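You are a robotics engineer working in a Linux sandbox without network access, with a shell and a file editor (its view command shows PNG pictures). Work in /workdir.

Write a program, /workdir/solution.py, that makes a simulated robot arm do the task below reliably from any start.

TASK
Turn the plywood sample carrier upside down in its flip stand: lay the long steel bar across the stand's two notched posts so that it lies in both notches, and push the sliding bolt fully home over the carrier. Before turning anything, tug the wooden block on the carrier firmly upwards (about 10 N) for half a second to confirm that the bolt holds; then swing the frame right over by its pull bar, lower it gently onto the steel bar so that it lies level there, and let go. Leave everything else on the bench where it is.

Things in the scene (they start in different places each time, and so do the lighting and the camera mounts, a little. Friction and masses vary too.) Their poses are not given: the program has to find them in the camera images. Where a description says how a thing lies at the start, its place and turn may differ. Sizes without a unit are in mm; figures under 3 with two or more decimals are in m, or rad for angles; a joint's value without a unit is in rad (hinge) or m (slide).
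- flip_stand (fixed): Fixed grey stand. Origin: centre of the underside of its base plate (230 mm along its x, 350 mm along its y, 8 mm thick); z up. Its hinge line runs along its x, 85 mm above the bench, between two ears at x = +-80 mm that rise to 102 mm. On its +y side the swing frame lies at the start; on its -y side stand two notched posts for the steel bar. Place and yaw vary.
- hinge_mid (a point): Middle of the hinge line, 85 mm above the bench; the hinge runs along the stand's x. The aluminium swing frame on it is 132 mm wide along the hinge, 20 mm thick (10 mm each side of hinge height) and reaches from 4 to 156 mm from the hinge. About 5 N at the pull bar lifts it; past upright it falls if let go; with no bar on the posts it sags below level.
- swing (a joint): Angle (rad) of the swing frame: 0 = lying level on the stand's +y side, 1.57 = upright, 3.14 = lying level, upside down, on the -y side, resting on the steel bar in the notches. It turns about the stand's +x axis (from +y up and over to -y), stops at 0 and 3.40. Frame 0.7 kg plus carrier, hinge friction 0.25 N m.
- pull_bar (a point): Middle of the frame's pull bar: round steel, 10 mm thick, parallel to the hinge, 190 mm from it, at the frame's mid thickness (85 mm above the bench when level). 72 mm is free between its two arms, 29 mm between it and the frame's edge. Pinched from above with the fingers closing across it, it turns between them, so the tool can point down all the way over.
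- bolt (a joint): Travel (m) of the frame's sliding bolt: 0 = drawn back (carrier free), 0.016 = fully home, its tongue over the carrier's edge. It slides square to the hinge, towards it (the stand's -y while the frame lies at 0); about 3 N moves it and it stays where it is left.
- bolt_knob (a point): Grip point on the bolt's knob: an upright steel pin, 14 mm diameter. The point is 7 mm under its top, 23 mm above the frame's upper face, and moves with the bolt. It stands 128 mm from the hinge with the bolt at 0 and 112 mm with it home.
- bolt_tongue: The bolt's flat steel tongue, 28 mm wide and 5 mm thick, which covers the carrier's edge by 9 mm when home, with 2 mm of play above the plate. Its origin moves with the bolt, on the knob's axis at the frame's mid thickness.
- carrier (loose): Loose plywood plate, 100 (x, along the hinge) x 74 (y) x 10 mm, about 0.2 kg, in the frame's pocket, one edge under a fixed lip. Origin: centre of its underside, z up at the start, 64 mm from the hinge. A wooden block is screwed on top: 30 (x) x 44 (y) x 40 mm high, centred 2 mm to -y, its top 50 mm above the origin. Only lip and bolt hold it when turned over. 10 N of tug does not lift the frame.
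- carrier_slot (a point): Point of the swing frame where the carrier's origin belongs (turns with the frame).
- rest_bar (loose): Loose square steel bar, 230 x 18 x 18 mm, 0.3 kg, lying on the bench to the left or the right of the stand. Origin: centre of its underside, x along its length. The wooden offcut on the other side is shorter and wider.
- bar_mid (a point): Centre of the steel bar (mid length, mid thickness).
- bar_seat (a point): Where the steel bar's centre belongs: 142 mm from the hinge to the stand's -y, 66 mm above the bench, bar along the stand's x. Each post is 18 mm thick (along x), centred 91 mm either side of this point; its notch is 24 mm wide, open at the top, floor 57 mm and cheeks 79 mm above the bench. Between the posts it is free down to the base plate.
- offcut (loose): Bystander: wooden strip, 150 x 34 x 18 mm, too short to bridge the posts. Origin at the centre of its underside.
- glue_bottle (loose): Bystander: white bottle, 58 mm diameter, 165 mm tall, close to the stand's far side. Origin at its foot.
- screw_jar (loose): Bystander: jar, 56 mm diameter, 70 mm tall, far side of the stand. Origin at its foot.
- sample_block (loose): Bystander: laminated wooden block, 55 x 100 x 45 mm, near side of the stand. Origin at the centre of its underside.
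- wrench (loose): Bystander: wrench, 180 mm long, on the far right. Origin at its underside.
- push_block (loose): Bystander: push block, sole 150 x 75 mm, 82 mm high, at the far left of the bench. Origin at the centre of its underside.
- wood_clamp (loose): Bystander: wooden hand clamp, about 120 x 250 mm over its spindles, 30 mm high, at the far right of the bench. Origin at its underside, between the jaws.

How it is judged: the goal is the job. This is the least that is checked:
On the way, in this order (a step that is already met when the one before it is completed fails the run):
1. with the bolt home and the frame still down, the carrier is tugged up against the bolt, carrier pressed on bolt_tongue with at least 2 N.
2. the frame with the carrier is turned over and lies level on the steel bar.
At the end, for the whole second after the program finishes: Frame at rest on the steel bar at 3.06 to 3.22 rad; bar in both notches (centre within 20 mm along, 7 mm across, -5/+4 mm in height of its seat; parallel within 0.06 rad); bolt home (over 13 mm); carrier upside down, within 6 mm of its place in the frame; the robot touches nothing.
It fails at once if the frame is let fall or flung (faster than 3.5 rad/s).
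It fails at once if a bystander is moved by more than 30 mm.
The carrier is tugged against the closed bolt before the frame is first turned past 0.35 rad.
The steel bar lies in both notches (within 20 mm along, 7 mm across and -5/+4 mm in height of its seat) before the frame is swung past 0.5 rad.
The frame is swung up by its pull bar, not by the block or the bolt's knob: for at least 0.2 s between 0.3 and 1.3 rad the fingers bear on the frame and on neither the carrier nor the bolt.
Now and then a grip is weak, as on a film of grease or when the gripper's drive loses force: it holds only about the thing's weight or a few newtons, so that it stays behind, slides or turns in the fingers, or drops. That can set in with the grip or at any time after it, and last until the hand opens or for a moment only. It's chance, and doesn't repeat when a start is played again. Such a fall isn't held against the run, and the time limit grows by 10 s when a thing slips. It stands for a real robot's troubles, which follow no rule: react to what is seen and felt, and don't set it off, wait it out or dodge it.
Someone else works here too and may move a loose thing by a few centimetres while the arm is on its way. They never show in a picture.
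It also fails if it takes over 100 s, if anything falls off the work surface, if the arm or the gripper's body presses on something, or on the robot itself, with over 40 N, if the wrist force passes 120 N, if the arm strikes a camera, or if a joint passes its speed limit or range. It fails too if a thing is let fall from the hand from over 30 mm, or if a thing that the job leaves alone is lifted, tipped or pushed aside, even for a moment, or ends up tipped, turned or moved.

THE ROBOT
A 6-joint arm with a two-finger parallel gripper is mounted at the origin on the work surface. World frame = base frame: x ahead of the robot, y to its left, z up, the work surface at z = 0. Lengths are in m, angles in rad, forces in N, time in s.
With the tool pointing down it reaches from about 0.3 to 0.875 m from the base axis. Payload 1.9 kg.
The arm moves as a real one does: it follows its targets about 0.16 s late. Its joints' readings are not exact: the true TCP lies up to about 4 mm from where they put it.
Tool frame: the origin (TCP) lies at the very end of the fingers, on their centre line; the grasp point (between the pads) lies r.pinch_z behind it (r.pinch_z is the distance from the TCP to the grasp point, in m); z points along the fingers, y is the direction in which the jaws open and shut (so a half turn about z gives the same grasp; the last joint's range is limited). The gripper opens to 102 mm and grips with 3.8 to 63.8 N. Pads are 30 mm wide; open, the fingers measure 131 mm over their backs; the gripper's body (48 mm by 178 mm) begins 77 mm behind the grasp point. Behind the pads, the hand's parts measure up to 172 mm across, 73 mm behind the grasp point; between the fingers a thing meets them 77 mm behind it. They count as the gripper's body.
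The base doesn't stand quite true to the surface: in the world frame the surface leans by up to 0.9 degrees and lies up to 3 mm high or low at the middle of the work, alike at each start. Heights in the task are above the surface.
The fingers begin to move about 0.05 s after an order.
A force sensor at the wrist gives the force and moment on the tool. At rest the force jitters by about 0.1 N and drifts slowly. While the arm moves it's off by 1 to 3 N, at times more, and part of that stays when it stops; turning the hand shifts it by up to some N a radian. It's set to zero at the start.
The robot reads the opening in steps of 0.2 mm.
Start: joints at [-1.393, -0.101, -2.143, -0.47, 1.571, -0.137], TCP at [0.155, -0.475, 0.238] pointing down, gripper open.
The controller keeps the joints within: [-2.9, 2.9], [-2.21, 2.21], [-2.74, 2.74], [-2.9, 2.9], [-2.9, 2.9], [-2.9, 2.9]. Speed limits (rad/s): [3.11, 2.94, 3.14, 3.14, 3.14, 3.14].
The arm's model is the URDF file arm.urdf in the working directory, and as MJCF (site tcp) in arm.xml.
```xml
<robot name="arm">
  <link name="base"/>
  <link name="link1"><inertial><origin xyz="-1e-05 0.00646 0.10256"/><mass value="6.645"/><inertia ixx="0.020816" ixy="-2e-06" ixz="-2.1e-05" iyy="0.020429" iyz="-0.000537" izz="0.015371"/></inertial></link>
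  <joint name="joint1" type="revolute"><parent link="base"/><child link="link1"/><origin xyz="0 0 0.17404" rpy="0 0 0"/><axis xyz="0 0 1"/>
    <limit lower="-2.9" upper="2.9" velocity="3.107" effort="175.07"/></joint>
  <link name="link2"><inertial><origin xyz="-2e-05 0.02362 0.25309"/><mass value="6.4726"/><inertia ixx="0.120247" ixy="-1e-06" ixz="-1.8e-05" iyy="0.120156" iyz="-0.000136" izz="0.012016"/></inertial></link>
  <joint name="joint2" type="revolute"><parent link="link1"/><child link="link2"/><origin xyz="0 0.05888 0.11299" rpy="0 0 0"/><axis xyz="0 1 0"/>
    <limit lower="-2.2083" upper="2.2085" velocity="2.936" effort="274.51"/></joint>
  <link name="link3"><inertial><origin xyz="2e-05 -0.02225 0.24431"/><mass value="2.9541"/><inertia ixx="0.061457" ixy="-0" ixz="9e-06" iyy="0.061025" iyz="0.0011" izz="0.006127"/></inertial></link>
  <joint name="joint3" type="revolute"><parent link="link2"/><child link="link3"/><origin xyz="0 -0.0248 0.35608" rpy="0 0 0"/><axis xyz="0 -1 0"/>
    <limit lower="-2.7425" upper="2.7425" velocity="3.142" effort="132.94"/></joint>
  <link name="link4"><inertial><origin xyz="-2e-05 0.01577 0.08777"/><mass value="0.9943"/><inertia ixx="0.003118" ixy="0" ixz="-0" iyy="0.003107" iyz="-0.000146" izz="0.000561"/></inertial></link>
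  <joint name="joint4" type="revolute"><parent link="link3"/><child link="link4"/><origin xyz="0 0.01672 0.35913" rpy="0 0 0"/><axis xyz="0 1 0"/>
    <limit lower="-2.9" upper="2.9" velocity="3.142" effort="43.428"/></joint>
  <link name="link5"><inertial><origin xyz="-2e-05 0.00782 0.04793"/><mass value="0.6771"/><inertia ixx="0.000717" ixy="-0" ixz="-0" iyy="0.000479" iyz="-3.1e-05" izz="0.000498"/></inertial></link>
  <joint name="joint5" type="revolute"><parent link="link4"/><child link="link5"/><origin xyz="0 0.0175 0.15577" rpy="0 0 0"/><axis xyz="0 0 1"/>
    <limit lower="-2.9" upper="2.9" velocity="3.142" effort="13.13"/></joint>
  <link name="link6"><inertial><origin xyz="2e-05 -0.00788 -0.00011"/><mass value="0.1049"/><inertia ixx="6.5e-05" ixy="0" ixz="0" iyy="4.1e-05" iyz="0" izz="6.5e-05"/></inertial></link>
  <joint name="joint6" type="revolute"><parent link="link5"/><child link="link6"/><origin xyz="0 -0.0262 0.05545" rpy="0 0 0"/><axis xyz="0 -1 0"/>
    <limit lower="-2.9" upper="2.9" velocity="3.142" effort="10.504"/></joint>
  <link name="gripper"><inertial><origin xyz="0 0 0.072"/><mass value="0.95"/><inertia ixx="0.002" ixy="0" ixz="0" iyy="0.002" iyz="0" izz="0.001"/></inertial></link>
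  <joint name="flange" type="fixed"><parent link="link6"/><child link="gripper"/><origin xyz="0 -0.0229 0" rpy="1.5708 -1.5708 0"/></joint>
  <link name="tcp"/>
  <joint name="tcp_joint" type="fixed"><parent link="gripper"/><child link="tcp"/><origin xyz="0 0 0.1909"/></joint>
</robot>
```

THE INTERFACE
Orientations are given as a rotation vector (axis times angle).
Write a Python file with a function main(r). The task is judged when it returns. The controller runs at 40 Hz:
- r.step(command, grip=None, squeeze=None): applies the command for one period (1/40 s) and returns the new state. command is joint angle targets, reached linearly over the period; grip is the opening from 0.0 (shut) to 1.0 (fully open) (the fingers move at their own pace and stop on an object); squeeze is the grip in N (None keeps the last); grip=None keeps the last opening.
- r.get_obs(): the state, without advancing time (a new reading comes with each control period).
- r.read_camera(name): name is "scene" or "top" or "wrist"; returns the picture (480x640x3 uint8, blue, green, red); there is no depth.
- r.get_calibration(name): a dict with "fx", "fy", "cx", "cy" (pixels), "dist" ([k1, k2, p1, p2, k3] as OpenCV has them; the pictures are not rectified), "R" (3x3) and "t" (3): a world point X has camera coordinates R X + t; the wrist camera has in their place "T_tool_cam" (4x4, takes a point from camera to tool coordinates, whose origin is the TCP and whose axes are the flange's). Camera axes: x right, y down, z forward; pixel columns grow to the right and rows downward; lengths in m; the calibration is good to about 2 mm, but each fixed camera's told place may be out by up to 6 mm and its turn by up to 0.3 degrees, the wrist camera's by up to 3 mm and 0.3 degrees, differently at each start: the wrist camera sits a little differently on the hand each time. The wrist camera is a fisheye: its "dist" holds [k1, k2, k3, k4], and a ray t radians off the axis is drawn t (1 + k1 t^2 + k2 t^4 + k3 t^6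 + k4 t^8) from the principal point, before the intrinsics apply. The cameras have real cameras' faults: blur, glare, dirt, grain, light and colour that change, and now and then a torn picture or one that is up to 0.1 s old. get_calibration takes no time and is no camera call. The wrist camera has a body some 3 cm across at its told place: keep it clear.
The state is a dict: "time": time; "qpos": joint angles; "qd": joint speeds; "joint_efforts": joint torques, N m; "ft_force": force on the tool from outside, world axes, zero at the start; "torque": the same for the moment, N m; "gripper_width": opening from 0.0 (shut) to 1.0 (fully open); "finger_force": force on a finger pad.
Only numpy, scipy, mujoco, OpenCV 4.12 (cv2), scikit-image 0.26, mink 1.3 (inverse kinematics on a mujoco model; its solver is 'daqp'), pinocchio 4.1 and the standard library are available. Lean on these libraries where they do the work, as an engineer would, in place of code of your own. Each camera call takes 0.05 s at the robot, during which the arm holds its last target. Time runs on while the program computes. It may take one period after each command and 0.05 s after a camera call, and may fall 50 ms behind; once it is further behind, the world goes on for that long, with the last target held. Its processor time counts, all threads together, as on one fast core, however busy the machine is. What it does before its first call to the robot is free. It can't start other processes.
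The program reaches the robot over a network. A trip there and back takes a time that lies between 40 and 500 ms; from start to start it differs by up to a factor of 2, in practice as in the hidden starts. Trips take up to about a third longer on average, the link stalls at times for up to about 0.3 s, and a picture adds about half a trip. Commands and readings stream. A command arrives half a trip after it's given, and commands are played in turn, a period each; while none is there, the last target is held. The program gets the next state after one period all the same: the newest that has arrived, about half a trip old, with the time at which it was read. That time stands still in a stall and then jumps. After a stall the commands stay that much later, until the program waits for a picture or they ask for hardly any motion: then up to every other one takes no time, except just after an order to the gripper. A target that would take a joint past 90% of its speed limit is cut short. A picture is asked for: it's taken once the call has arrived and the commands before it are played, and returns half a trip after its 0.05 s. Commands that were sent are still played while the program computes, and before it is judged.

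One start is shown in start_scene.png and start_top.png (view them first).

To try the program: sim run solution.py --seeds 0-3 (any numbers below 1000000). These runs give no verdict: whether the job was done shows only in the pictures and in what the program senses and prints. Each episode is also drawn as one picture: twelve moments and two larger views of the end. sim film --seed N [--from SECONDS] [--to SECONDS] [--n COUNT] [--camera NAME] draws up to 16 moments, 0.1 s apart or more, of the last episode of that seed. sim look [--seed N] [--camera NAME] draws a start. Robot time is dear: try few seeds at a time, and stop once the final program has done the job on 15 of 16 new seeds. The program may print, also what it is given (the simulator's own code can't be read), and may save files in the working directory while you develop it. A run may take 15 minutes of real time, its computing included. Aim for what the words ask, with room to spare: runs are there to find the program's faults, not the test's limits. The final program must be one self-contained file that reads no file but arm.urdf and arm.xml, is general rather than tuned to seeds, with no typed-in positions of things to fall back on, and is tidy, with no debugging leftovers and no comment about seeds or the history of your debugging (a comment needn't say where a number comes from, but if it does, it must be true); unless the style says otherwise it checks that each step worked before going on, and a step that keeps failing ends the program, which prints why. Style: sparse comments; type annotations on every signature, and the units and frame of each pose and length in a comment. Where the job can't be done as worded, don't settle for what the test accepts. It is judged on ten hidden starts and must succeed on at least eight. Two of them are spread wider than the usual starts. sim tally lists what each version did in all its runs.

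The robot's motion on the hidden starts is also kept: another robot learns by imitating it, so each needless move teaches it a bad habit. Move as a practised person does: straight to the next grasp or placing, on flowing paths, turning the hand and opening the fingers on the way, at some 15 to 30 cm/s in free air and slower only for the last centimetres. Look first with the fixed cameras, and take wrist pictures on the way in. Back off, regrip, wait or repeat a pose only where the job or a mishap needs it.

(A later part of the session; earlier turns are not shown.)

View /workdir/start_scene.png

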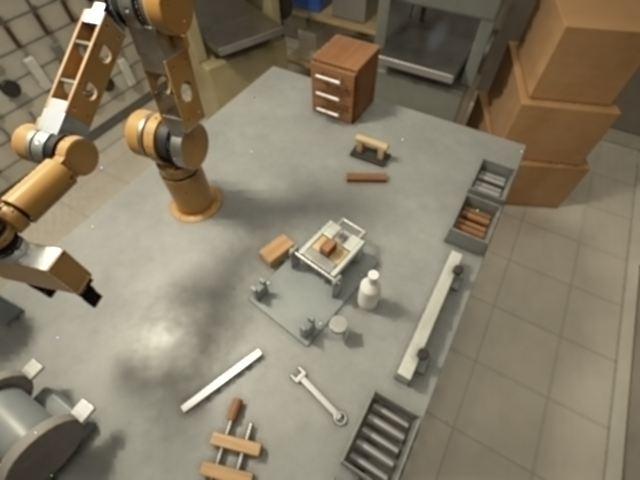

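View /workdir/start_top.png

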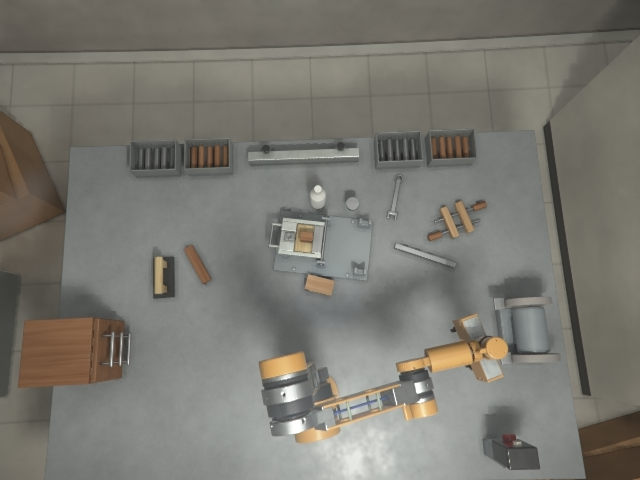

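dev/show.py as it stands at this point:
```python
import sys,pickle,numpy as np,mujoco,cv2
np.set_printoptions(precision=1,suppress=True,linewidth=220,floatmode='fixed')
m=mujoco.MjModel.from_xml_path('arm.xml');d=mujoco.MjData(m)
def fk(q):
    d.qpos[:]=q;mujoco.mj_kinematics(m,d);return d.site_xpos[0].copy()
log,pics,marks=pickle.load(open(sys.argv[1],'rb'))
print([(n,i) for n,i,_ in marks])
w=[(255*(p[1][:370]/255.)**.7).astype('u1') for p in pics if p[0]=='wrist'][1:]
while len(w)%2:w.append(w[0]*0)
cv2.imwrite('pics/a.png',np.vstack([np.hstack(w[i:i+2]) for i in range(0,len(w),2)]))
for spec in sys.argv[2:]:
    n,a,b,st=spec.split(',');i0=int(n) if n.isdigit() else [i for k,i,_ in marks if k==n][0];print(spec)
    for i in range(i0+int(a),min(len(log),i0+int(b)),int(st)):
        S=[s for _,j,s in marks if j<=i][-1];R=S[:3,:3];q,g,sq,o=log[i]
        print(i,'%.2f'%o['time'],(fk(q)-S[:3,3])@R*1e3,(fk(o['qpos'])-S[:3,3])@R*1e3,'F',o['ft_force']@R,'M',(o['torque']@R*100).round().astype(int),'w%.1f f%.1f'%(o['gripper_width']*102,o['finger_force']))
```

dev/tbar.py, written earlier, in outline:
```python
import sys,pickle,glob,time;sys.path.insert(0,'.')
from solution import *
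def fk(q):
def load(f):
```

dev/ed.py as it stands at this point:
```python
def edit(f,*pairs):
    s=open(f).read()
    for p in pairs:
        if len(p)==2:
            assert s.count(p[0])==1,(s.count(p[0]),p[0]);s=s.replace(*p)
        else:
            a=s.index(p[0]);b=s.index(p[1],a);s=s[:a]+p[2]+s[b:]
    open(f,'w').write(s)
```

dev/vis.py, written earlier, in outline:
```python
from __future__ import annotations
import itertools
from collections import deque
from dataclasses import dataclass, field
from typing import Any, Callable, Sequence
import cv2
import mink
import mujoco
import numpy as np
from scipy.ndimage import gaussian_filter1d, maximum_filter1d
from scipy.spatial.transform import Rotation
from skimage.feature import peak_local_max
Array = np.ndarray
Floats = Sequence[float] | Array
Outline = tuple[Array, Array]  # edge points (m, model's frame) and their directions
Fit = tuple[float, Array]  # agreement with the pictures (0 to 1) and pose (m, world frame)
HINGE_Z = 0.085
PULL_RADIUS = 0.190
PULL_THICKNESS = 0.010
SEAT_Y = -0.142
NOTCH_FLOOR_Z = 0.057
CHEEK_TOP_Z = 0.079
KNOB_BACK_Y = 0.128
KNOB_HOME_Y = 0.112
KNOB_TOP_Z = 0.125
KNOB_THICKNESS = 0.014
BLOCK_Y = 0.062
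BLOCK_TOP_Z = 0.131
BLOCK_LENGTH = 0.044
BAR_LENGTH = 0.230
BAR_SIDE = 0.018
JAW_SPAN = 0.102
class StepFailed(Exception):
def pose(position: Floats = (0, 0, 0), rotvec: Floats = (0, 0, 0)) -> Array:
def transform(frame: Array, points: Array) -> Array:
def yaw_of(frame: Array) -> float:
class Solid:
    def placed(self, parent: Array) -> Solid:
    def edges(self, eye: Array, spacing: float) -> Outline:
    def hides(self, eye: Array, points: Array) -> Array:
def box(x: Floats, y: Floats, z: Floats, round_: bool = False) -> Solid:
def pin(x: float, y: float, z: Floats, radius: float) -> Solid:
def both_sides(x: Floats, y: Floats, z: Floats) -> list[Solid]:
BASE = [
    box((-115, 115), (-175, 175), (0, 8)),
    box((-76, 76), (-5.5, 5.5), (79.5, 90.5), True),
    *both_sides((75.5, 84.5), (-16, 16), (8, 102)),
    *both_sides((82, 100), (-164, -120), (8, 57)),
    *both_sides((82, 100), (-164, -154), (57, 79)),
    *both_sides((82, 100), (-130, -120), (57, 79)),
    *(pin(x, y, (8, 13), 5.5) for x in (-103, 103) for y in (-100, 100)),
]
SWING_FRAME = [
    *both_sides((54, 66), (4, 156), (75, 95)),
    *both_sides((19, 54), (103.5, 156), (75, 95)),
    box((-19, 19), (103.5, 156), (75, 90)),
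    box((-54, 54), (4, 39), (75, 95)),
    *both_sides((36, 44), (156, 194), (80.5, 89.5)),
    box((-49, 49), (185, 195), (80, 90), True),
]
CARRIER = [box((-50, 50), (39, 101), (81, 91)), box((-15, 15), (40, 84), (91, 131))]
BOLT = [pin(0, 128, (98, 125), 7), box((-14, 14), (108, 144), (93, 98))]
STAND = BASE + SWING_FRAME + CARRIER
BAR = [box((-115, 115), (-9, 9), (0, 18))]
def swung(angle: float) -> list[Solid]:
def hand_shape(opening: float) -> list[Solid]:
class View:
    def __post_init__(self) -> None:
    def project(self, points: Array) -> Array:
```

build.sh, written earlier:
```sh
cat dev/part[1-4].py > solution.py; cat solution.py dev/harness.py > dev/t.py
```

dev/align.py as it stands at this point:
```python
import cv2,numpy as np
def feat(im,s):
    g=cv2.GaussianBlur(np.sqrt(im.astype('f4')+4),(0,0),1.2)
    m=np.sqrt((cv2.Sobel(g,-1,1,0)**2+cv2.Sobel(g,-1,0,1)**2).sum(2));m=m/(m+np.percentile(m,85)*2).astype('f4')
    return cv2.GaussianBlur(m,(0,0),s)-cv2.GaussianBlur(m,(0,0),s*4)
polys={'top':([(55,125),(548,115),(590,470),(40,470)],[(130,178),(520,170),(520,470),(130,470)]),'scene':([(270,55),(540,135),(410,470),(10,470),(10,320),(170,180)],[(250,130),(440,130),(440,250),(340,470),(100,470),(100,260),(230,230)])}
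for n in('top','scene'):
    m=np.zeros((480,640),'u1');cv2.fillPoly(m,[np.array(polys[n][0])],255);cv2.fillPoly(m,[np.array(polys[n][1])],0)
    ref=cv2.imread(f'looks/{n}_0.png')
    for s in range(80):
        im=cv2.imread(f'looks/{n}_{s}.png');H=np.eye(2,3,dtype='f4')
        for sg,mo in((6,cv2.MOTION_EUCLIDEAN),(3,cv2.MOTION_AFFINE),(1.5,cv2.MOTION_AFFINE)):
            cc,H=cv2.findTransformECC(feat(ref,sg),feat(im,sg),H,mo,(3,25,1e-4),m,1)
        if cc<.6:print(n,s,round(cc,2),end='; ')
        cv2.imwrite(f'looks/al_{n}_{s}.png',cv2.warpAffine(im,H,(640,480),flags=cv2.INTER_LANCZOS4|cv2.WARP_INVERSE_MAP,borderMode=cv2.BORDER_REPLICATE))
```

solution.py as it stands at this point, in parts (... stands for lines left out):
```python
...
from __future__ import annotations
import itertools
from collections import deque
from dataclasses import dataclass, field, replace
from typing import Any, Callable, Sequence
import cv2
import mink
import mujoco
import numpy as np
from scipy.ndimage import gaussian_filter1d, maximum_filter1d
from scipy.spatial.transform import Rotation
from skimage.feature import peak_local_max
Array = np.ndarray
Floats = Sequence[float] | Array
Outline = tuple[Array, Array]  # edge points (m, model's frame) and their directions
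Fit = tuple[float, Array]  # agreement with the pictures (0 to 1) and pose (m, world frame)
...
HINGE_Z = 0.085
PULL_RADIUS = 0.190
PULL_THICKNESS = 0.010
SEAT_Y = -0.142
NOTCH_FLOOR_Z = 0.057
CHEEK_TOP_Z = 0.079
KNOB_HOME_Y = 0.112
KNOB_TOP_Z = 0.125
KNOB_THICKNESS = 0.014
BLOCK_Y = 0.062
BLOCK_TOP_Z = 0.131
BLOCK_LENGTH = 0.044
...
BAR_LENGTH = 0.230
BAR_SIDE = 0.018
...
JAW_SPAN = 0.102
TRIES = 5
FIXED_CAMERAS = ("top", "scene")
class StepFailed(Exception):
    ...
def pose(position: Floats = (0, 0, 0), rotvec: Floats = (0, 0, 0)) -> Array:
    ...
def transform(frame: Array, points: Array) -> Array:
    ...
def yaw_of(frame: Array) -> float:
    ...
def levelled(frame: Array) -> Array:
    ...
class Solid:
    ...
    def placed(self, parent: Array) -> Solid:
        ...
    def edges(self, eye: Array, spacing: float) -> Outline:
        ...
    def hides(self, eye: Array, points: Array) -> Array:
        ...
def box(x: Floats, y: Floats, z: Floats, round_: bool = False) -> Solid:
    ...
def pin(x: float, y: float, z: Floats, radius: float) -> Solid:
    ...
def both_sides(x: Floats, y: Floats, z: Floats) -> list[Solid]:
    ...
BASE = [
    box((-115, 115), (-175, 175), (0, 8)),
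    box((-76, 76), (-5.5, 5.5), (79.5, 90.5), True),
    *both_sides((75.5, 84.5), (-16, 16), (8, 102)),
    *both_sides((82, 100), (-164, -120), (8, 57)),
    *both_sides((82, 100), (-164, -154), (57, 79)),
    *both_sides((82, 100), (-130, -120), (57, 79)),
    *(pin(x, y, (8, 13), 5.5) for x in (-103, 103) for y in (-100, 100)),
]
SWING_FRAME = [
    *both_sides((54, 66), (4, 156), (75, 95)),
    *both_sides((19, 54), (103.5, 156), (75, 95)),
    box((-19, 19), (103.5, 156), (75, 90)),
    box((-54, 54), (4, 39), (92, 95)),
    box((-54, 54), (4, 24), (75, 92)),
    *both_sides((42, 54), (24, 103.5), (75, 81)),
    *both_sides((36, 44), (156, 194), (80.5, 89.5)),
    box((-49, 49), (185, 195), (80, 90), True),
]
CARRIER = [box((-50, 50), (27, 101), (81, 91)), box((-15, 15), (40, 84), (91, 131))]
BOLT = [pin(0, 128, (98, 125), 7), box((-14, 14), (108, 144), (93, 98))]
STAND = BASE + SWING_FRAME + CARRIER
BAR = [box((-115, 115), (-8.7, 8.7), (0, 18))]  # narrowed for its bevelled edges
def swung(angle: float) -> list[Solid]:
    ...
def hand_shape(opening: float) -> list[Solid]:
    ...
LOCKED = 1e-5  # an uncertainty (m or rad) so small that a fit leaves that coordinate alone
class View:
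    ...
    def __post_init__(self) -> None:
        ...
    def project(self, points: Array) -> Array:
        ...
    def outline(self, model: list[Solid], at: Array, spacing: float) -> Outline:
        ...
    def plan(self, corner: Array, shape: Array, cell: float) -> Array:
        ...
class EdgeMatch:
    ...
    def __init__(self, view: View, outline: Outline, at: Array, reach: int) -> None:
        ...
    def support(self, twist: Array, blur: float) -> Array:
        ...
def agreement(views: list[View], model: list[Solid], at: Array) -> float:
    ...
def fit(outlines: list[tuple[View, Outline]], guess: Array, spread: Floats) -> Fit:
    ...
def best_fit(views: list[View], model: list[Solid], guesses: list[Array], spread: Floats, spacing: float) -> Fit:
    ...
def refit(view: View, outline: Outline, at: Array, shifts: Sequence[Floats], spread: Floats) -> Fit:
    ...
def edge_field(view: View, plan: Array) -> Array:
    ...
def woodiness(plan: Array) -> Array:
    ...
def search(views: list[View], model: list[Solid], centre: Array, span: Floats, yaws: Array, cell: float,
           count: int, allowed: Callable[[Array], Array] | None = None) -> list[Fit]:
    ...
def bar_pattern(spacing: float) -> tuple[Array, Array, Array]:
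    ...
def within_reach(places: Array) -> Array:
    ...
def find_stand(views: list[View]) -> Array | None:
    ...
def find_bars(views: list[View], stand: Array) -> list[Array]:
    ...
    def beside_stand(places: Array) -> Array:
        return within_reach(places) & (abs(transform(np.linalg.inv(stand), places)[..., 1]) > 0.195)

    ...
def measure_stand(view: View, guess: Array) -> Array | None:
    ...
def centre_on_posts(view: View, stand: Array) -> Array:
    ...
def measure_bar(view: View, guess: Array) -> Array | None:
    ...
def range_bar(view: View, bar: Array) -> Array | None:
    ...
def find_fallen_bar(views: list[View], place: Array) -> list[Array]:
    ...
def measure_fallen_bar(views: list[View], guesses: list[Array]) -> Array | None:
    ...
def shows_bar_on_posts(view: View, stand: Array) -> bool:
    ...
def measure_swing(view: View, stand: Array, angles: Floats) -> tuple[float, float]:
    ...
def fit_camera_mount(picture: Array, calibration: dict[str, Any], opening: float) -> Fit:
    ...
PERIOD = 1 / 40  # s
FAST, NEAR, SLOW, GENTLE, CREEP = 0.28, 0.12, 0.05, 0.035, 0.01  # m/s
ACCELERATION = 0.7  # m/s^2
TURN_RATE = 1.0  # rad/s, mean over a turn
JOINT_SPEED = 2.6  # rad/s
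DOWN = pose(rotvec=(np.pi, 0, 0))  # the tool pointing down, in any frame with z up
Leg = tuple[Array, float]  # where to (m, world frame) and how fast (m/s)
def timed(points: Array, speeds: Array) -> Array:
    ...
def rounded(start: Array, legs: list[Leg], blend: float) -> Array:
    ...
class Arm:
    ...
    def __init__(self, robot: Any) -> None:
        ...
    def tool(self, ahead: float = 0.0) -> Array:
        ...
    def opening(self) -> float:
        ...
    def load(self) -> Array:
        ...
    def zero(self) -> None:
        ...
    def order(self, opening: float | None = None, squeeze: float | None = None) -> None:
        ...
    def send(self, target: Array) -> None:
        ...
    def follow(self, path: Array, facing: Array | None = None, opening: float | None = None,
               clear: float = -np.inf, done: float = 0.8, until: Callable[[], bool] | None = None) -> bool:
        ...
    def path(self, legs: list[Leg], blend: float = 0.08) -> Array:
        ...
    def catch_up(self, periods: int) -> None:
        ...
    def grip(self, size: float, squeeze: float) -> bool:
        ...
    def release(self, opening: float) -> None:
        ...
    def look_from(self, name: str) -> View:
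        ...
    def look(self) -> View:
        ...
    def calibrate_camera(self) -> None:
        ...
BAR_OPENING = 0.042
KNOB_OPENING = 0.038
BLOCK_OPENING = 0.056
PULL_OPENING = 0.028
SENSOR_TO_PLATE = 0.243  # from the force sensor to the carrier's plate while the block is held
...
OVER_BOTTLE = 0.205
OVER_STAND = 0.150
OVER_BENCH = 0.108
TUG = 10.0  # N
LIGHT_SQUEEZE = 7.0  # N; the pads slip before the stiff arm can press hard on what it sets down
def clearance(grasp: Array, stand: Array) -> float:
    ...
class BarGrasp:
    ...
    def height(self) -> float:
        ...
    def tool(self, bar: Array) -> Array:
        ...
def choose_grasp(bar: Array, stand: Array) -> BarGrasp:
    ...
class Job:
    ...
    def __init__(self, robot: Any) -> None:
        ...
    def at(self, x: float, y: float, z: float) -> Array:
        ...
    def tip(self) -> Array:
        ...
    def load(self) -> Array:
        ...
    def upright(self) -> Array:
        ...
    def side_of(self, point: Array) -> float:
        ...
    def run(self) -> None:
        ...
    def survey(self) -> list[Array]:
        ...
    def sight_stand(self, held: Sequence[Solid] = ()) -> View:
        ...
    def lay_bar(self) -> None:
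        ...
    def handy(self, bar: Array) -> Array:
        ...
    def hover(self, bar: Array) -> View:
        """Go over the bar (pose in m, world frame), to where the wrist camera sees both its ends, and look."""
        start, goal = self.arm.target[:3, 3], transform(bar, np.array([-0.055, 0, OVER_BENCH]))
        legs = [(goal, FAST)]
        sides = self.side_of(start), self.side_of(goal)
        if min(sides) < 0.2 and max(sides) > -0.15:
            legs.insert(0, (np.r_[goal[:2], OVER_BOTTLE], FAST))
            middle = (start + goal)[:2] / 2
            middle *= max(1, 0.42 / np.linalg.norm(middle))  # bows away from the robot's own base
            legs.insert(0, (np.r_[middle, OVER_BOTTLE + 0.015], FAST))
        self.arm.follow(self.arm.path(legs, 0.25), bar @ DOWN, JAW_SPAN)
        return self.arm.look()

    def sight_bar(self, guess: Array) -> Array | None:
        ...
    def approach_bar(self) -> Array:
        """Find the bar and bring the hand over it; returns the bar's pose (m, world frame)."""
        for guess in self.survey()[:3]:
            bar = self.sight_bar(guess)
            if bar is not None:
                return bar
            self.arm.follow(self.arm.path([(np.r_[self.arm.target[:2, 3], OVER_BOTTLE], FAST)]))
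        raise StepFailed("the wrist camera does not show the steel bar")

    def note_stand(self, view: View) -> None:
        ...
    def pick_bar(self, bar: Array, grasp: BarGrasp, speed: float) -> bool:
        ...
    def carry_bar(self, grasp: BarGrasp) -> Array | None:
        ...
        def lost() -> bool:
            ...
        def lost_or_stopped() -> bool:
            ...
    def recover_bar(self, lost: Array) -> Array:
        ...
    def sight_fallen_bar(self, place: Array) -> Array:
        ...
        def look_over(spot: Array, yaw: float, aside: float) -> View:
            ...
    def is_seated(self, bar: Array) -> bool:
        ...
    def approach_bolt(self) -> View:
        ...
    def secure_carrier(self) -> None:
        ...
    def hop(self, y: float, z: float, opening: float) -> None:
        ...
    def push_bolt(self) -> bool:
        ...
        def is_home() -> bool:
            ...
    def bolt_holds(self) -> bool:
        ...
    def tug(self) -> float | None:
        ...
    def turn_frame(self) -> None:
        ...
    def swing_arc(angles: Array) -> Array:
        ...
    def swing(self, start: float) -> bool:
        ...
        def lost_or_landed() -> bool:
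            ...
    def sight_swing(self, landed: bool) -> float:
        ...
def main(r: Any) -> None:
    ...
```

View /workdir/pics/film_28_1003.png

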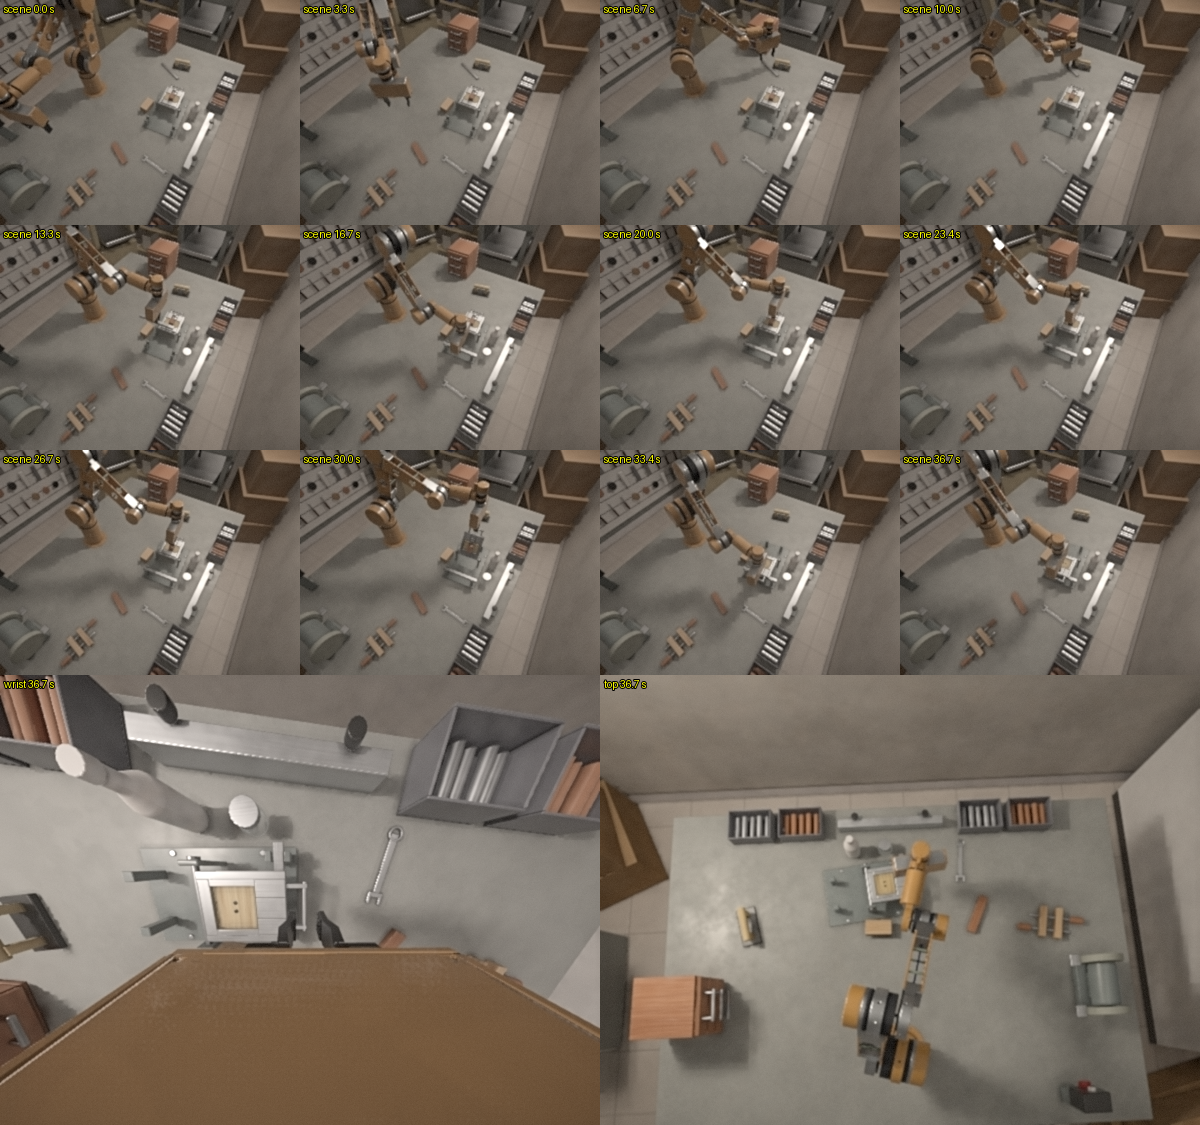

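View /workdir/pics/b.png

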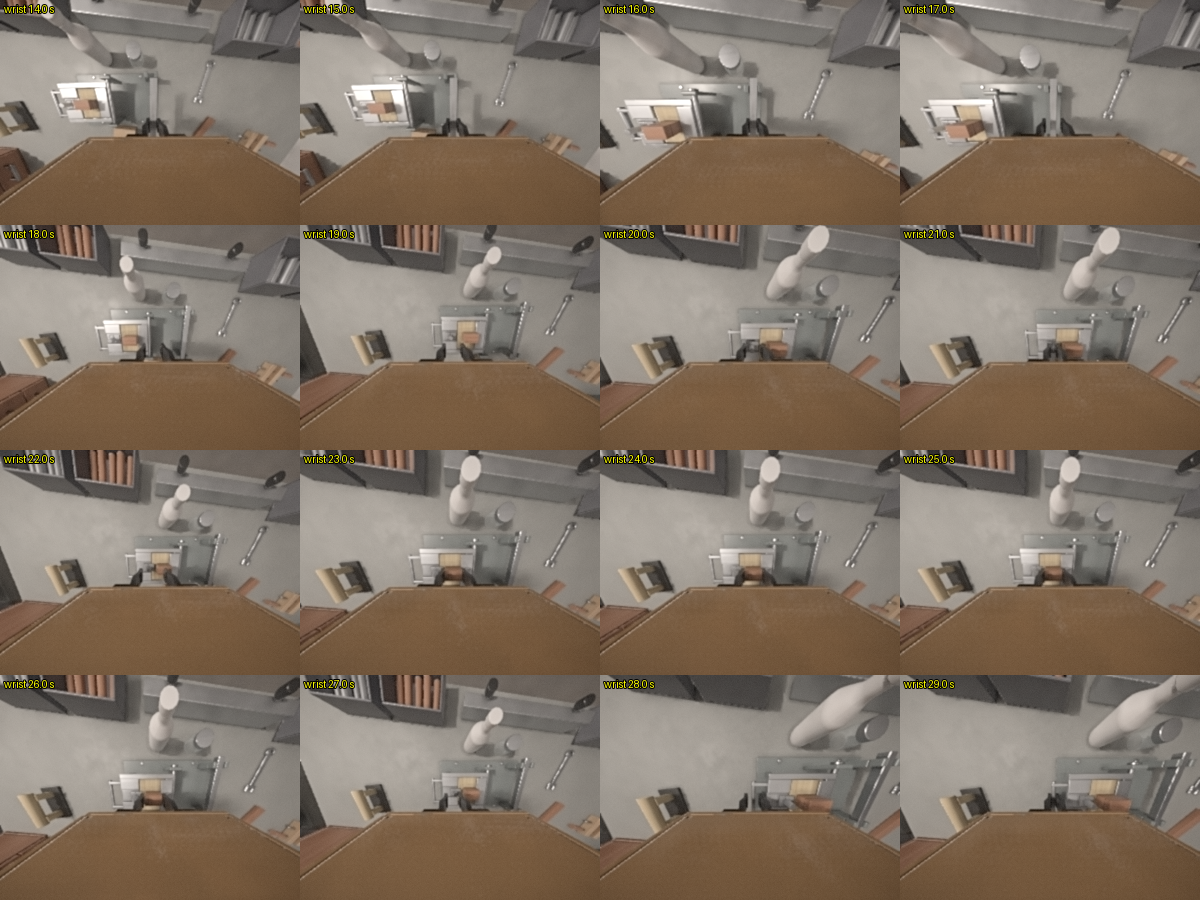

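```bash
cd /workdir; for s in 1004-1007 1008-1011 1012-1015; do sim run solution.py --seeds $s | grep -v -e drawn -e printed | tee /tmp/o.txt; if [ $(grep -c Done: /tmp/o.txt) -lt 4 ]; then break; fi; done
```

```text
seed 1004: ran (35.98 s, 1.57 s of it while the program computed)
  peaks (forces smoothed over 0.04 s; joint_speed as a share of its limit): {'wrist_N': 19.58, 'joint_speed': 0.59}; upsets: ['rest_bar was moved 32 mm at 2.9 s']
    The steel bar is neither in the hand nor known to be seated: looking for it.
    Done: the frame lies upside down on the steel bar.
seed 1005: ran (33.51 s, 1.25 s of it while the program computed)
  peaks (forces smoothed over 0.04 s; joint_speed as a share of its limit): {'wrist_N': 27.4, 'joint_speed': 0.29}
    Done: the frame lies upside down on the steel bar.
seed 1006: ran (31.87 s, 1.25 s of it while the program computed)
  peaks (forces smoothed over 0.04 s; joint_speed as a share of its limit): {'wrist_N': 20.71, 'joint_speed': 0.56}; upsets: ['rest_bar was moved 27 mm at 3.5 s']
    Done: the frame lies upside down on the steel bar.
seed 1007: ran (32.75 s, 1.32 s of it while the program computed)
  peaks (forces smoothed over 0.04 s; joint_speed as a share of its limit): {'wrist_N': 20.9, 'joint_speed': 0.41}; upsets: ['rest_bar was moved 19 mm at 2.3 s']
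    Done: the frame lies upside down on the steel bar.
4 run
seed 1008: ran (7.72 s, 1.14 s of it while the program computed)
  peaks (forces smoothed over 0.04 s; joint_speed as a share of its limit): {'wrist_N': 1.86, 'joint_speed': 0.18}; upsets: ['rest_bar was moved 19 mm at 2.4 s']
    Stopped: the wrist camera does not show the steel bar.
seed 1009: ran (38.74 s, 1.23 s of it while the program computed)
  peaks (forces smoothed over 0.04 s; joint_speed as a share of its limit): {'wrist_N': 21.31, 'joint_speed': 0.29}; upsets: ['rest_bar was moved 32 mm at 5.3 s']
    The block slid in the fingers: gripping it again.
    Done: the frame lies upside down on the steel bar.
seed 1010: ran (31.57 s, 1.22 s of it while the program computed)
  peaks (forces smoothed over 0.04 s; joint_speed as a share of its limit): {'wrist_N': 27.01, 'joint_speed': 0.37}
    Done: the frame lies upside down on the steel bar.
seed 1011: ran (31.78 s, 1.28 s of it while the program computed)
  peaks (forces smoothed over 0.04 s; joint_speed as a share of its limit): {'wrist_N': 21.93, 'joint_speed': 0.23}; upsets: ['rest_bar was moved 32 mm at 2.4 s']
    Done: the frame lies upside down on the steel bar.
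4 run
```

```bash
cd /workdir; sim run dev/t.py --seeds 1008 | tee /tmp/o.txt; f=$(grep -o 'data/r_.*pkl' /tmp/o.txt); python3 dev/show.py $f; cat > dev/t8.py <<'E'
import sys;sys.path.insert(0,'dev')
from tbar import *
for v in load(sys.argv[1])[0][:3]:
    g=pose((*transform(v.tool,np.array([.055,0,0]))[:2],0),(0,0,yaw_of(v.tool)))
    found=search([v],BAR,g,(.08,.08),np.linspace(-.54,.54,37),.0025,3);print(v.noise,[(round(s,2),a[:2,3]) for s,a in found])
E
python3 dev/t8.py $f
```

View /workdir/pics/a.png

```text
seed 1008: ran (7.77 s, 1.18 s of it while the program computed)
  peaks (forces smoothed over 0.04 s; joint_speed as a share of its limit): {'wrist_N': 1.85, 'joint_speed': 0.18}; upsets: ['rest_bar was moved 19 mm at 2.3 s']
  printed:
    0.0 survey -> [ 668.  -288.     0.     6.9    0. ] tip[-532.4 -247.7  238.1] |F|0 0.87
    Stopped: the wrist camera does not show the steel bar.
    data/r_221195789.pkl
seed 1008 drawn, picture: /workdir/pics/film_37_1008.png
1 run
[('approach_bar', 0), ('survey', 0)]
0.20010271668434143 [(0.36, array([ 0.63, -0.23])), (0.36, array([ 0.63, -0.21])), (0.29, array([ 0.69, -0.3 ]))]
0.2043665051460266 [(0.35, array([ 0.63, -0.23])), (0.32, array([ 0.63, -0.22])), (0.29, array([ 0.66, -0.28]))]
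0.2063293159008026 [(0.34, array([ 0.63, -0.23])), (0.31, array([ 0.63, -0.22])), (0.31, array([ 0.66, -0.28]))]
```

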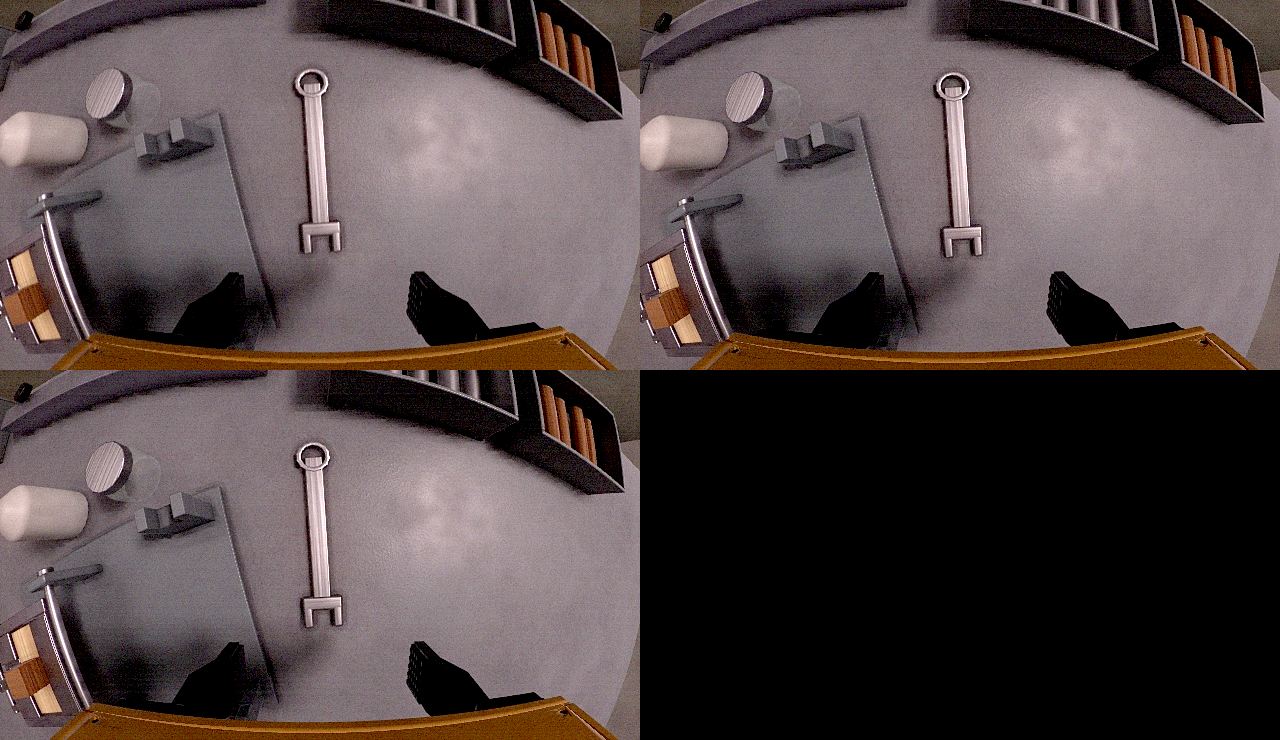

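```bash
cd /workdir; cat > dev/t8.py <<'E'
import sys;sys.path.insert(0,'dev')
from tbar import *
def fixed(f):
    log,pics,marks=pickle.load(open(f,'rb'));V=[]
    for n,im,c,o,i in [p for p in pics if p[0]!='wrist'][:2]:
        T=np.eye(4);T[:3,:3]=c['R'];T[:3,3]=c['t'];V.append(View(im,c,np.linalg.inv(T)))
    return V
if __name__=='__main__':
    V=fixed('data/r_221195789.pkl');S=find_stand(V);print(S[:2,3],yaw_of(S))
    for vs in(V,V[:1],V[1:]):print([(round(s,2),b[:2,3],transform(np.linalg.inv(S),b[:3,3])[:2]) for s,b in search(vs,BAR,pose((.52,0,0)),(.28,.65),np.arange(0,np.pi,.06),.004,4)])
    cv2.imwrite('pics/a.png',cv2.resize(np.hstack([v.picture for v in V]),None,fx=1.5,fy=1.5))
E
python3 dev/t8.py
```

View /workdir/pics/a.png

```text
[ 0.57 -0.06] 0.35000000000000114
[(0.86, array([ 0.36, -0.3 ]), array([-0.27, -0.15])), (0.51, array([0.65, 0.02]), array([0.1 , 0.05])), (0.51, array([ 0.67, -0.29]), array([ 0.01, -0.25])), (0.49, array([ 0.62, -0.23]), array([-0.01, -0.18]))]
[(0.9, array([ 0.37, -0.3 ]), array([-0.27, -0.15])), (0.55, array([0.65, 0.03]), array([0.11, 0.05])), (0.53, array([0.5 , 0.02]), array([-0.03,  0.1 ])), (0.49, array([0.51, 0.  ]), array([-0.03,  0.08]))]
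[(0.88, array([ 0.36, -0.29]), array([-0.28, -0.14])), (0.64, array([ 0.55, -0.02]), array([-0.  ,  0.04])), (0.59, array([ 0.63, -0.23]), array([-0.  , -0.18])), (0.56, array([ 0.68, -0.29]), array([ 0.02, -0.25]))]
```

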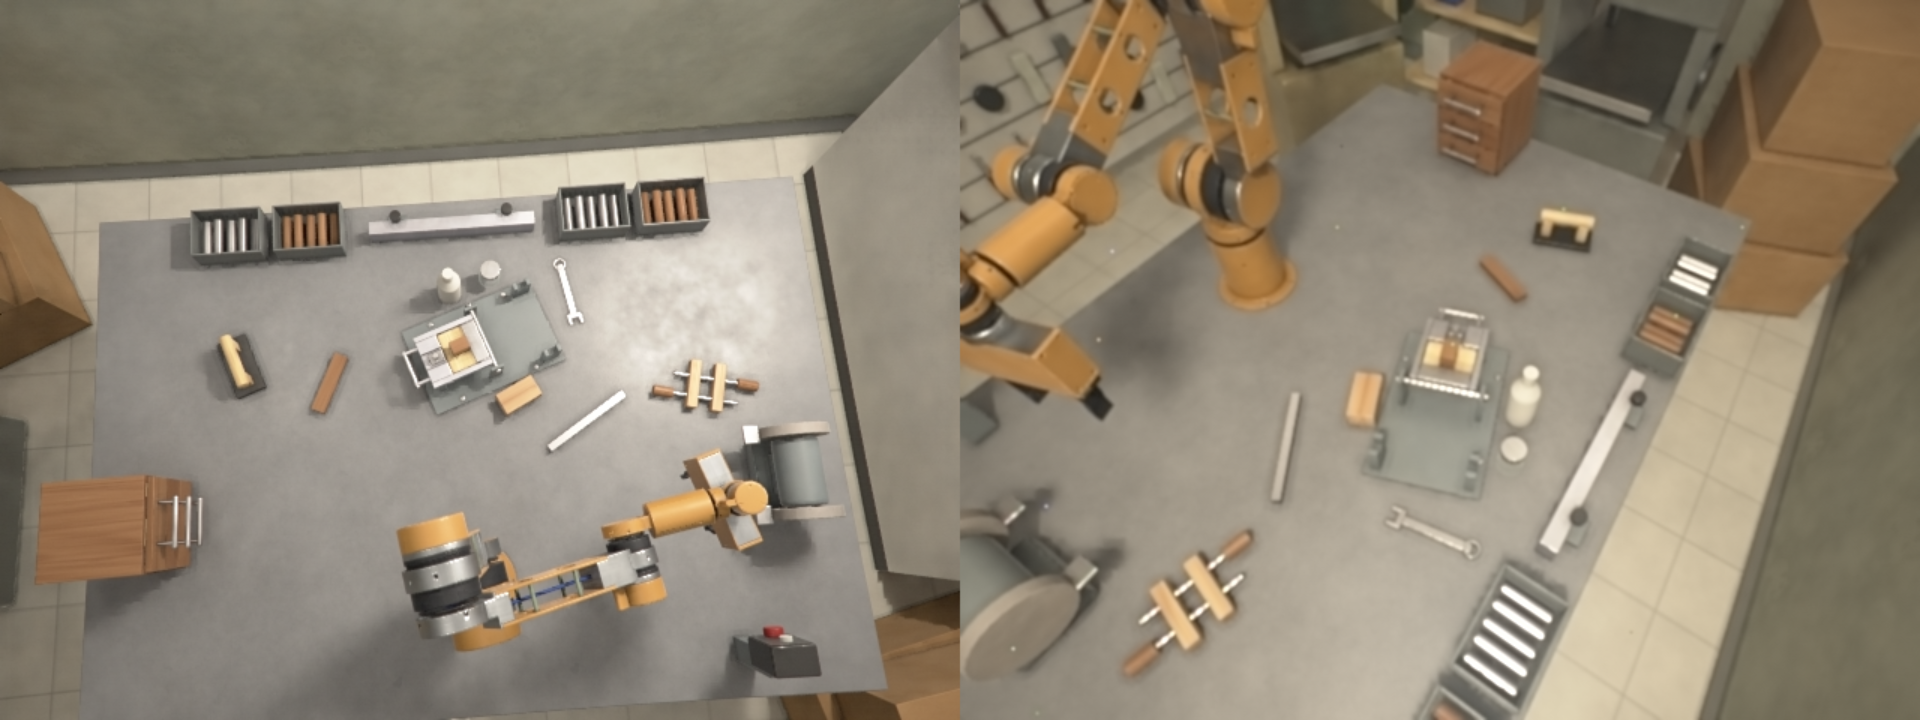

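```bash
cd /workdir; python3 - <<'E'
import sys;sys.path.insert(0,'dev')
from ed import edit
edit('solution.py',
("        return within_reach(places) & (abs(transform(np.linalg.inv(stand), places)[..., 1]) > 0.195)","        local = transform(np.linalg.inv(stand), places)[..., :2]\n        return within_reach(places) & np.any(abs(local) > (0.135, 0.195), axis=-1)"),
("max(sides) > -0.15","max(sides) > -0.1"),
("        for guess in self.survey()[:3]:","        raise StepFailed(\"the wrist camera does not show the steel",'''        for _ in range(2):
            for guess in self.survey()[:2]:
                bar = self.sight_bar(guess)
                if bar is not None:
                    return bar
                self.arm.follow(self.arm.path([(np.r_[self.arm.target[:2, 3], OVER_BOTTLE], FAST)]))
'''))
E
sh dev/build.sh; cat > dev/tc2.py <<'E'
import sys;sys.path.insert(0,'dev')
from t8 import *
import vis
d=pickle.load(open(glob.glob('data/p0_*')[0],'rb'));bad=0
for s in range(80):
    V=[]
    for n in('top','scene'):
        c=d[n][0];T=np.eye(4);T[:3,:3]=c['R'];T[:3,3]=c['t'];V.append(View(cv2.imread(f'looks/al_{n}_{s}.png'),c,np.linalg.inv(T)))
    S=find_stand(V);e=np.linalg.norm((find_bars(V,S)[0]-vis.find_bars(V,vis.find_stand(V))[0][1])[:3,3])
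    if e>.01:print(s,e);bad+=1
print('changed',bad)
V=fixed('data/r_221195789.pkl');print(find_bars(V,find_stand(V))[0][:3,3])
E
python3 dev/tc2.py; md5sum solution.py; sim run solution.py --seeds 1008 | grep -v printed
```

```text
changed 0
[ 0.36 -0.3   0.  ]
9a2c1470883bca7f03c2ee749e8ffe60  solution.py
seed 1008: ran (30.86 s, 1.14 s of it while the program computed)
  peaks (forces smoothed over 0.04 s; joint_speed as a share of its limit): {'wrist_N': 30.25, 'joint_speed': 0.35}; upsets: ['rest_bar was moved 19 mm at 2.3 s']
    Done: the frame lies upside down on the steel bar.
seed 1008 drawn, picture: /workdir/pics/film_38_1008.png
1 run
```

```bash
cd /workdir; for s in 2000-2003 2004-2007 2008-2011 2012-2015; do sim run solution.py --seeds $s | grep -v -e drawn -e printed | sed 's/(forces smoothed.*limit)//' | tee /tmp/o.txt; if [ $(grep -c Done: /tmp/o.txt) -lt 4 ]; then break; fi; done
```

```text
seed 2000: ran (34.11 s, 1.08 s of it while the program computed)
  peaks : {'wrist_N': 19.85, 'joint_speed': 0.26}; upsets: ['rest_bar was moved 18 mm at 2.1 s']
    The block slid in the fingers: gripping it again.
    Done: the frame lies upside down on the steel bar.
seed 2001: ran (34.96 s, 1.07 s of it while the program computed)
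  peaks : {'wrist_N': 18.03, 'joint_speed': 0.21}
    Done: the frame lies upside down on the steel bar.
seed 2002: ran (29.84 s, 1.18 s of it while the program computed)
  peaks : {'wrist_N': 20.76, 'joint_speed': 0.26}
    Done: the frame lies upside down on the steel bar.
seed 2003: ran (64.01 s, 1.38 s of it while the program computed)
  peaks : {'wrist_N': 16.2, 'joint_speed': 0.24}
    The steel bar is neither in the hand nor known to be seated: looking for it.
    The block slid in the fingers: gripping it again.
    The block slid in the fingers: gripping it again.
    The block slid in the fingers: gripping it again.
    The block slid in the fingers: gripping it again.
    The block slid in the fingers: gripping it again.
    Stopped: the block keeps sliding out of the fingers.
4 run
```

```bash
cd /workdir; sim run dev/t.py --seeds 2003 | tee /tmp/o.txt; f=$(grep -o 'data/r_.*pkl' /tmp/o.txt); python3 dev/show.py $f tug,-14,260,6
```

```text
seed 2003: ran (34.78 s, 1.24 s of it while the program computed)
  peaks (forces smoothed over 0.04 s; joint_speed as a share of its limit): {'wrist_N': 29.82, 'joint_speed': 0.24}
  printed:
    0.0 survey -> [492. 404.   0.   0.   0.] tip[-479.9 -293.5  238.1] |F|0 0.87
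    6.5 approach_bar -> [493.8 412.1  -1.2   1.8   0. ] tip[ 86.6 436.9 109.7] |F|3 0.54
    8.6 pick_bar -> True tip[143.2 423.5   5.3] |F|2 shift -0.000 lean 0.00 
    12.7 sight_stand -> None tip[ -48.9 -140.3  143.6] |F|4 0.71
    15.0 carry_bar -> None tip[   0.9 -142.8   64.2] |F|12 
    17.4 sight_stand -> None tip[-20.2 120.5 156. ] |F|3 0.72
    19.7 push_bolt -> True tip[  0.7 111.2 108.3] |F|30 0.80
    23.5 tug -> 0.029 tip[ -0.2  62.1 114.5] |F|10 pull [7.8 8.3 8.3 8.8 9.5 9.5 9.4 9.2 9.1] 
    32.0 swing -> True tip[   0.3 -190.3   64.3] |F|26 
    33.4 sight_swing -> 3.144 tip[  -1.5 -189.5  152.4] |F|2 0.71 0.71
    Done: the frame lies upside down on the steel bar.
    data/r_221723726.pkl
seed 2003 drawn, picture: /workdir/pics/film_43_2003.png
1 run
[('approach_bar', 0), ('survey', 0), ('pick_bar', 192), ('carry_bar', 268), ('sight_stand', 415), ('sight_stand', 591), ('push_bolt', 600), ('tug', 756), ('swing', 957), ('sight_swing', 1217)]
tug,-14,260,6
742 21.09 [  0.0  62.0 112.0] [ -0.9  62.1 114.4] F [ 0.5 -2.6 -1.0] M [ 2 -1 -7] w56.0 f0.0
748 21.23 [  0.0  62.0 112.0] [ -0.4  61.9 111.9] F [-0.4 -2.8 -0.2] M [ 0  1 -5] w56.0 f0.0
754 21.39 [  0.0  62.0 112.0] [  0.3  61.6 112.6] F [ 0.3 -2.6  0.2] M [ 4  1 -3] w43.9 f25.0
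760 21.53 [ -0.0  62.0 112.5] [  0.3  61.6 112.6] F [ 0.6 -2.6  0.3] M [ 4 -8 -6] w43.9 f25.0
766 21.68 [ -0.0  62.0 113.9] [  0.3  61.6 112.6] F [ 0.5 -2.9  0.7] M [-5 -3 -6] w43.9 f25.0
772 21.84 [ -0.1  62.0 114.9] [  0.1  62.1 112.6] F [ 0.7 -3.3  2.1] M [-29 -12  -4] w43.9 f25.0
778 21.99 [ -0.1  62.0 114.9] [ -0.8  62.9 113.1] F [ 0.4 -2.3 -2.3] M [ 2  3 -7] w43.9 f25.0
784 22.14 [ -0.1  62.0 115.0] [ -0.4  62.4 114.4] F [ 0.4 -2.3 -2.7] M [-1  0 -5] w43.9 f25.0
790 22.29 [ -0.1  62.0 115.1] [ -0.4  62.3 114.4] F [ 0.2 -2.1 -3.3] M [ 1  0 -6] w43.9 f25.0
796 22.44 [ -0.1  62.0 115.1] [ -0.5  62.3 114.4] F [ 1.0 -2.4 -6.0] M [-16 -19  -9] w43.9 f25.0
802 22.58 [ -0.1  62.0 114.9] [ -0.6  62.3 114.5] F [ 1.5 -2.1 -7.7] M [-16 -30 -10] w43.9 f25.0
808 22.74 [ -0.0  62.0 114.8] [ -0.5  62.3 114.5] F [ 1.2 -1.7 -8.2] M [-10 -24  -8] w43.9 f25.0
814 22.89 [ -0.0  62.0 114.8] [ -0.5  62.3 114.5] F [ 1.1 -1.6 -8.5] M [ -7 -18  -8] w43.9 f25.0
820 23.04 [ -0.0  62.0 114.7] [ -0.5  62.3 114.5] F [ 0.4 -1.0 -9.3] M [ 5 -4 -7] w43.9 f25.0
826 23.18 [ -0.0  62.0 114.7] [ -0.5  62.3 114.5] F [-0.7 -1.2 -9.5] M [ 0 19  0] w43.9 f25.0
832 23.33 [ -0.0  62.0 114.7] [ -0.3  62.2 114.5] F [-0.8 -1.6 -9.2] M [-8 25 -2] w43.9 f25.0
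838 23.49 [ -0.0  62.0 114.7] [ -0.2  62.1 114.5] F [-0.9 -1.6 -9.1] M [-6 31 -1] w43.9 f25.0
844 23.64 [ -0.0  62.0 114.2] [ -0.2  62.1 114.5] F [-0.6 -1.0 -9.9] M [ 8 19 -1] w43.9 f25.0
850 23.79 [ -0.0  62.0 112.5] [ -0.2  62.1 114.5] F [ -0.8  -0.9 -10.3] M [ 3 24  1] w43.9 f25.0
856 23.94 [ -0.1  62.0 114.6] [  0.8  60.9 114.6] F [-0.8 -1.6 -6.6] M [ 9 24 -2] w43.9 f25.0
862 24.08 [ -0.1  62.0 118.6] [  1.8  60.5 115.2] F [ 0.5 -2.2  0.1] M [ 2 -1 -4] w54.5 f0.0
868 24.23 [ -0.1  62.2 135.5] [  1.0  61.2 116.0] F [ 0.0 -2.7  0.2] M [ 2  1 -2] w56.0 f0.0
874 24.38 [ -0.1  68.5 148.0] [ -1.0  62.3 121.1] F [ 0.5 -2.6 -0.7] M [ 2  2 -5] w56.0 f0.0
880 24.54 [ -0.1  88.6 150.0] [  0.2  63.0 139.2] F [-0.1 -2.1  0.3] M [ 0  1 -6] w47.7 f0.0
886 24.69 [ -0.1 123.9 150.0] [  1.1  72.0 150.1] F [ 0.5 -3.2  0.9] M [-4 -1 -6] w28.9 f0.0
892 24.84 [ -0.0 160.5 150.0] [  0.4  96.3 150.1] F [ 0.3 -2.6  0.0] M [-3  1 -4] w28.0 f0.0
898 24.97 [ -0.0 182.2 148.6] [  0.4 126.3 149.9] F [ 0.8 -2.7 -0.5] M [ 2  0 -5] w28.0 f0.0
904 25.14 [ -0.0 189.6 137.6] [  0.6 165.8 150.2] F [ 1.0 -1.8  0.7] M [ 8  0 -5] w28.0 f0.0
910 25.29 [ -0.0 190.0 119.9] [  0.7 184.3 147.4] F [ 0.7 -2.1  0.3] M [ 6  0 -3] w28.0 f0.0
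916 25.44 [  0.0 190.0 101.9] [  0.6 189.3 134.3] F [-0.2 -1.6  1.0] M [ 4  1 -5] w28.0 f0.0
922 25.58 [  0.0 190.0  83.9] [ -0.0 189.7 116.8] F [-0.0 -2.8  0.3] M [ 0  0 -4] w28.0 f0.0
928 25.73 [  0.0 190.0  71.5] [ -0.2 189.7  98.6] F [ 0.7 -1.5  0.0] M [ 0 -1 -6] w28.0 f0.0
934 25.89 [  0.0 190.0  70.0] [ -0.6 189.7  80.7] F [-0.0 -2.4 -0.3] M [ 2 -2 -4] w28.0 f0.0
940 26.03 [  0.0 190.0  70.0] [ -1.5 189.9  70.2] F [ 0.5 -2.5 -0.4] M [ 2  1 -6] w28.0 f0.0
946 26.19 [  0.0 190.0  70.0] [ -0.1 189.8  70.2] F [ 0.5 -2.6  0.3] M [ 2 -1 -5] w25.8 f0.0
952 26.20 [  0.0 190.0  70.0] [ -0.1 189.8  70.2] F [ 0.4 -2.4  0.1] M [ 3  0 -5] w24.6 f0.0
958 26.48 [ -0.0 190.0  70.1] [  0.2 189.8  70.5] F [ 1.7 -3.3 -2.9] M [-18 -28  -7] w9.6 f15.0
964 26.63 [ -0.0 189.9  76.0] [  0.2 189.8  70.5] F [ 1.4 -3.3 -2.5] M [-17 -24  -6] w9.6 f15.0
970 26.79 [  0.0 188.1  96.7] [  0.2 189.8  70.4] F [-2.4 -3.4  2.6] M [-19  53  -7] w9.6 f15.0
976 26.93 [  0.0 181.9 125.6] [  0.1 189.8  70.6] F [ 9.8 -6.1 -6.3] M [ -72 -190   -7] w9.6 f15.0
982 27.08 [  0.0 171.3 153.6] [ -0.1 189.7  77.6] F [12.4 -9.1 -7.4] M [-120 -254   -6] w9.6 f15.0
988 27.23 [  0.0 156.5 179.7] [ -0.4 188.0  97.1] F [ 8.7 -6.6 -8.0] M [ -66 -174  -16] w9.6 f15.0
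994 27.39 [  0.0 137.9 203.2] [ -0.5 181.1 128.5] F [ 4.0 -4.5 -7.6] M [-32 -69 -16] w9.6 f15.0
1000 27.54 [ -0.0 115.9 223.5] [ -0.7 170.6 155.8] F [ 0.6 -1.1 -5.9] M [ 28 -13 -14] w9.6 f15.0
1006 27.68 [  0.0  91.0 240.1] [ -0.9 158.1 178.2] F [-2.9  3.7 -2.8] M [123  80 -12] w9.6 f15.0
1012 27.83 [ -0.0  63.8 252.6] [ -1.0 139.9 202.3] F [-14.7  12.4   6.4] M [312 320  -5] w9.9 f15.0
```

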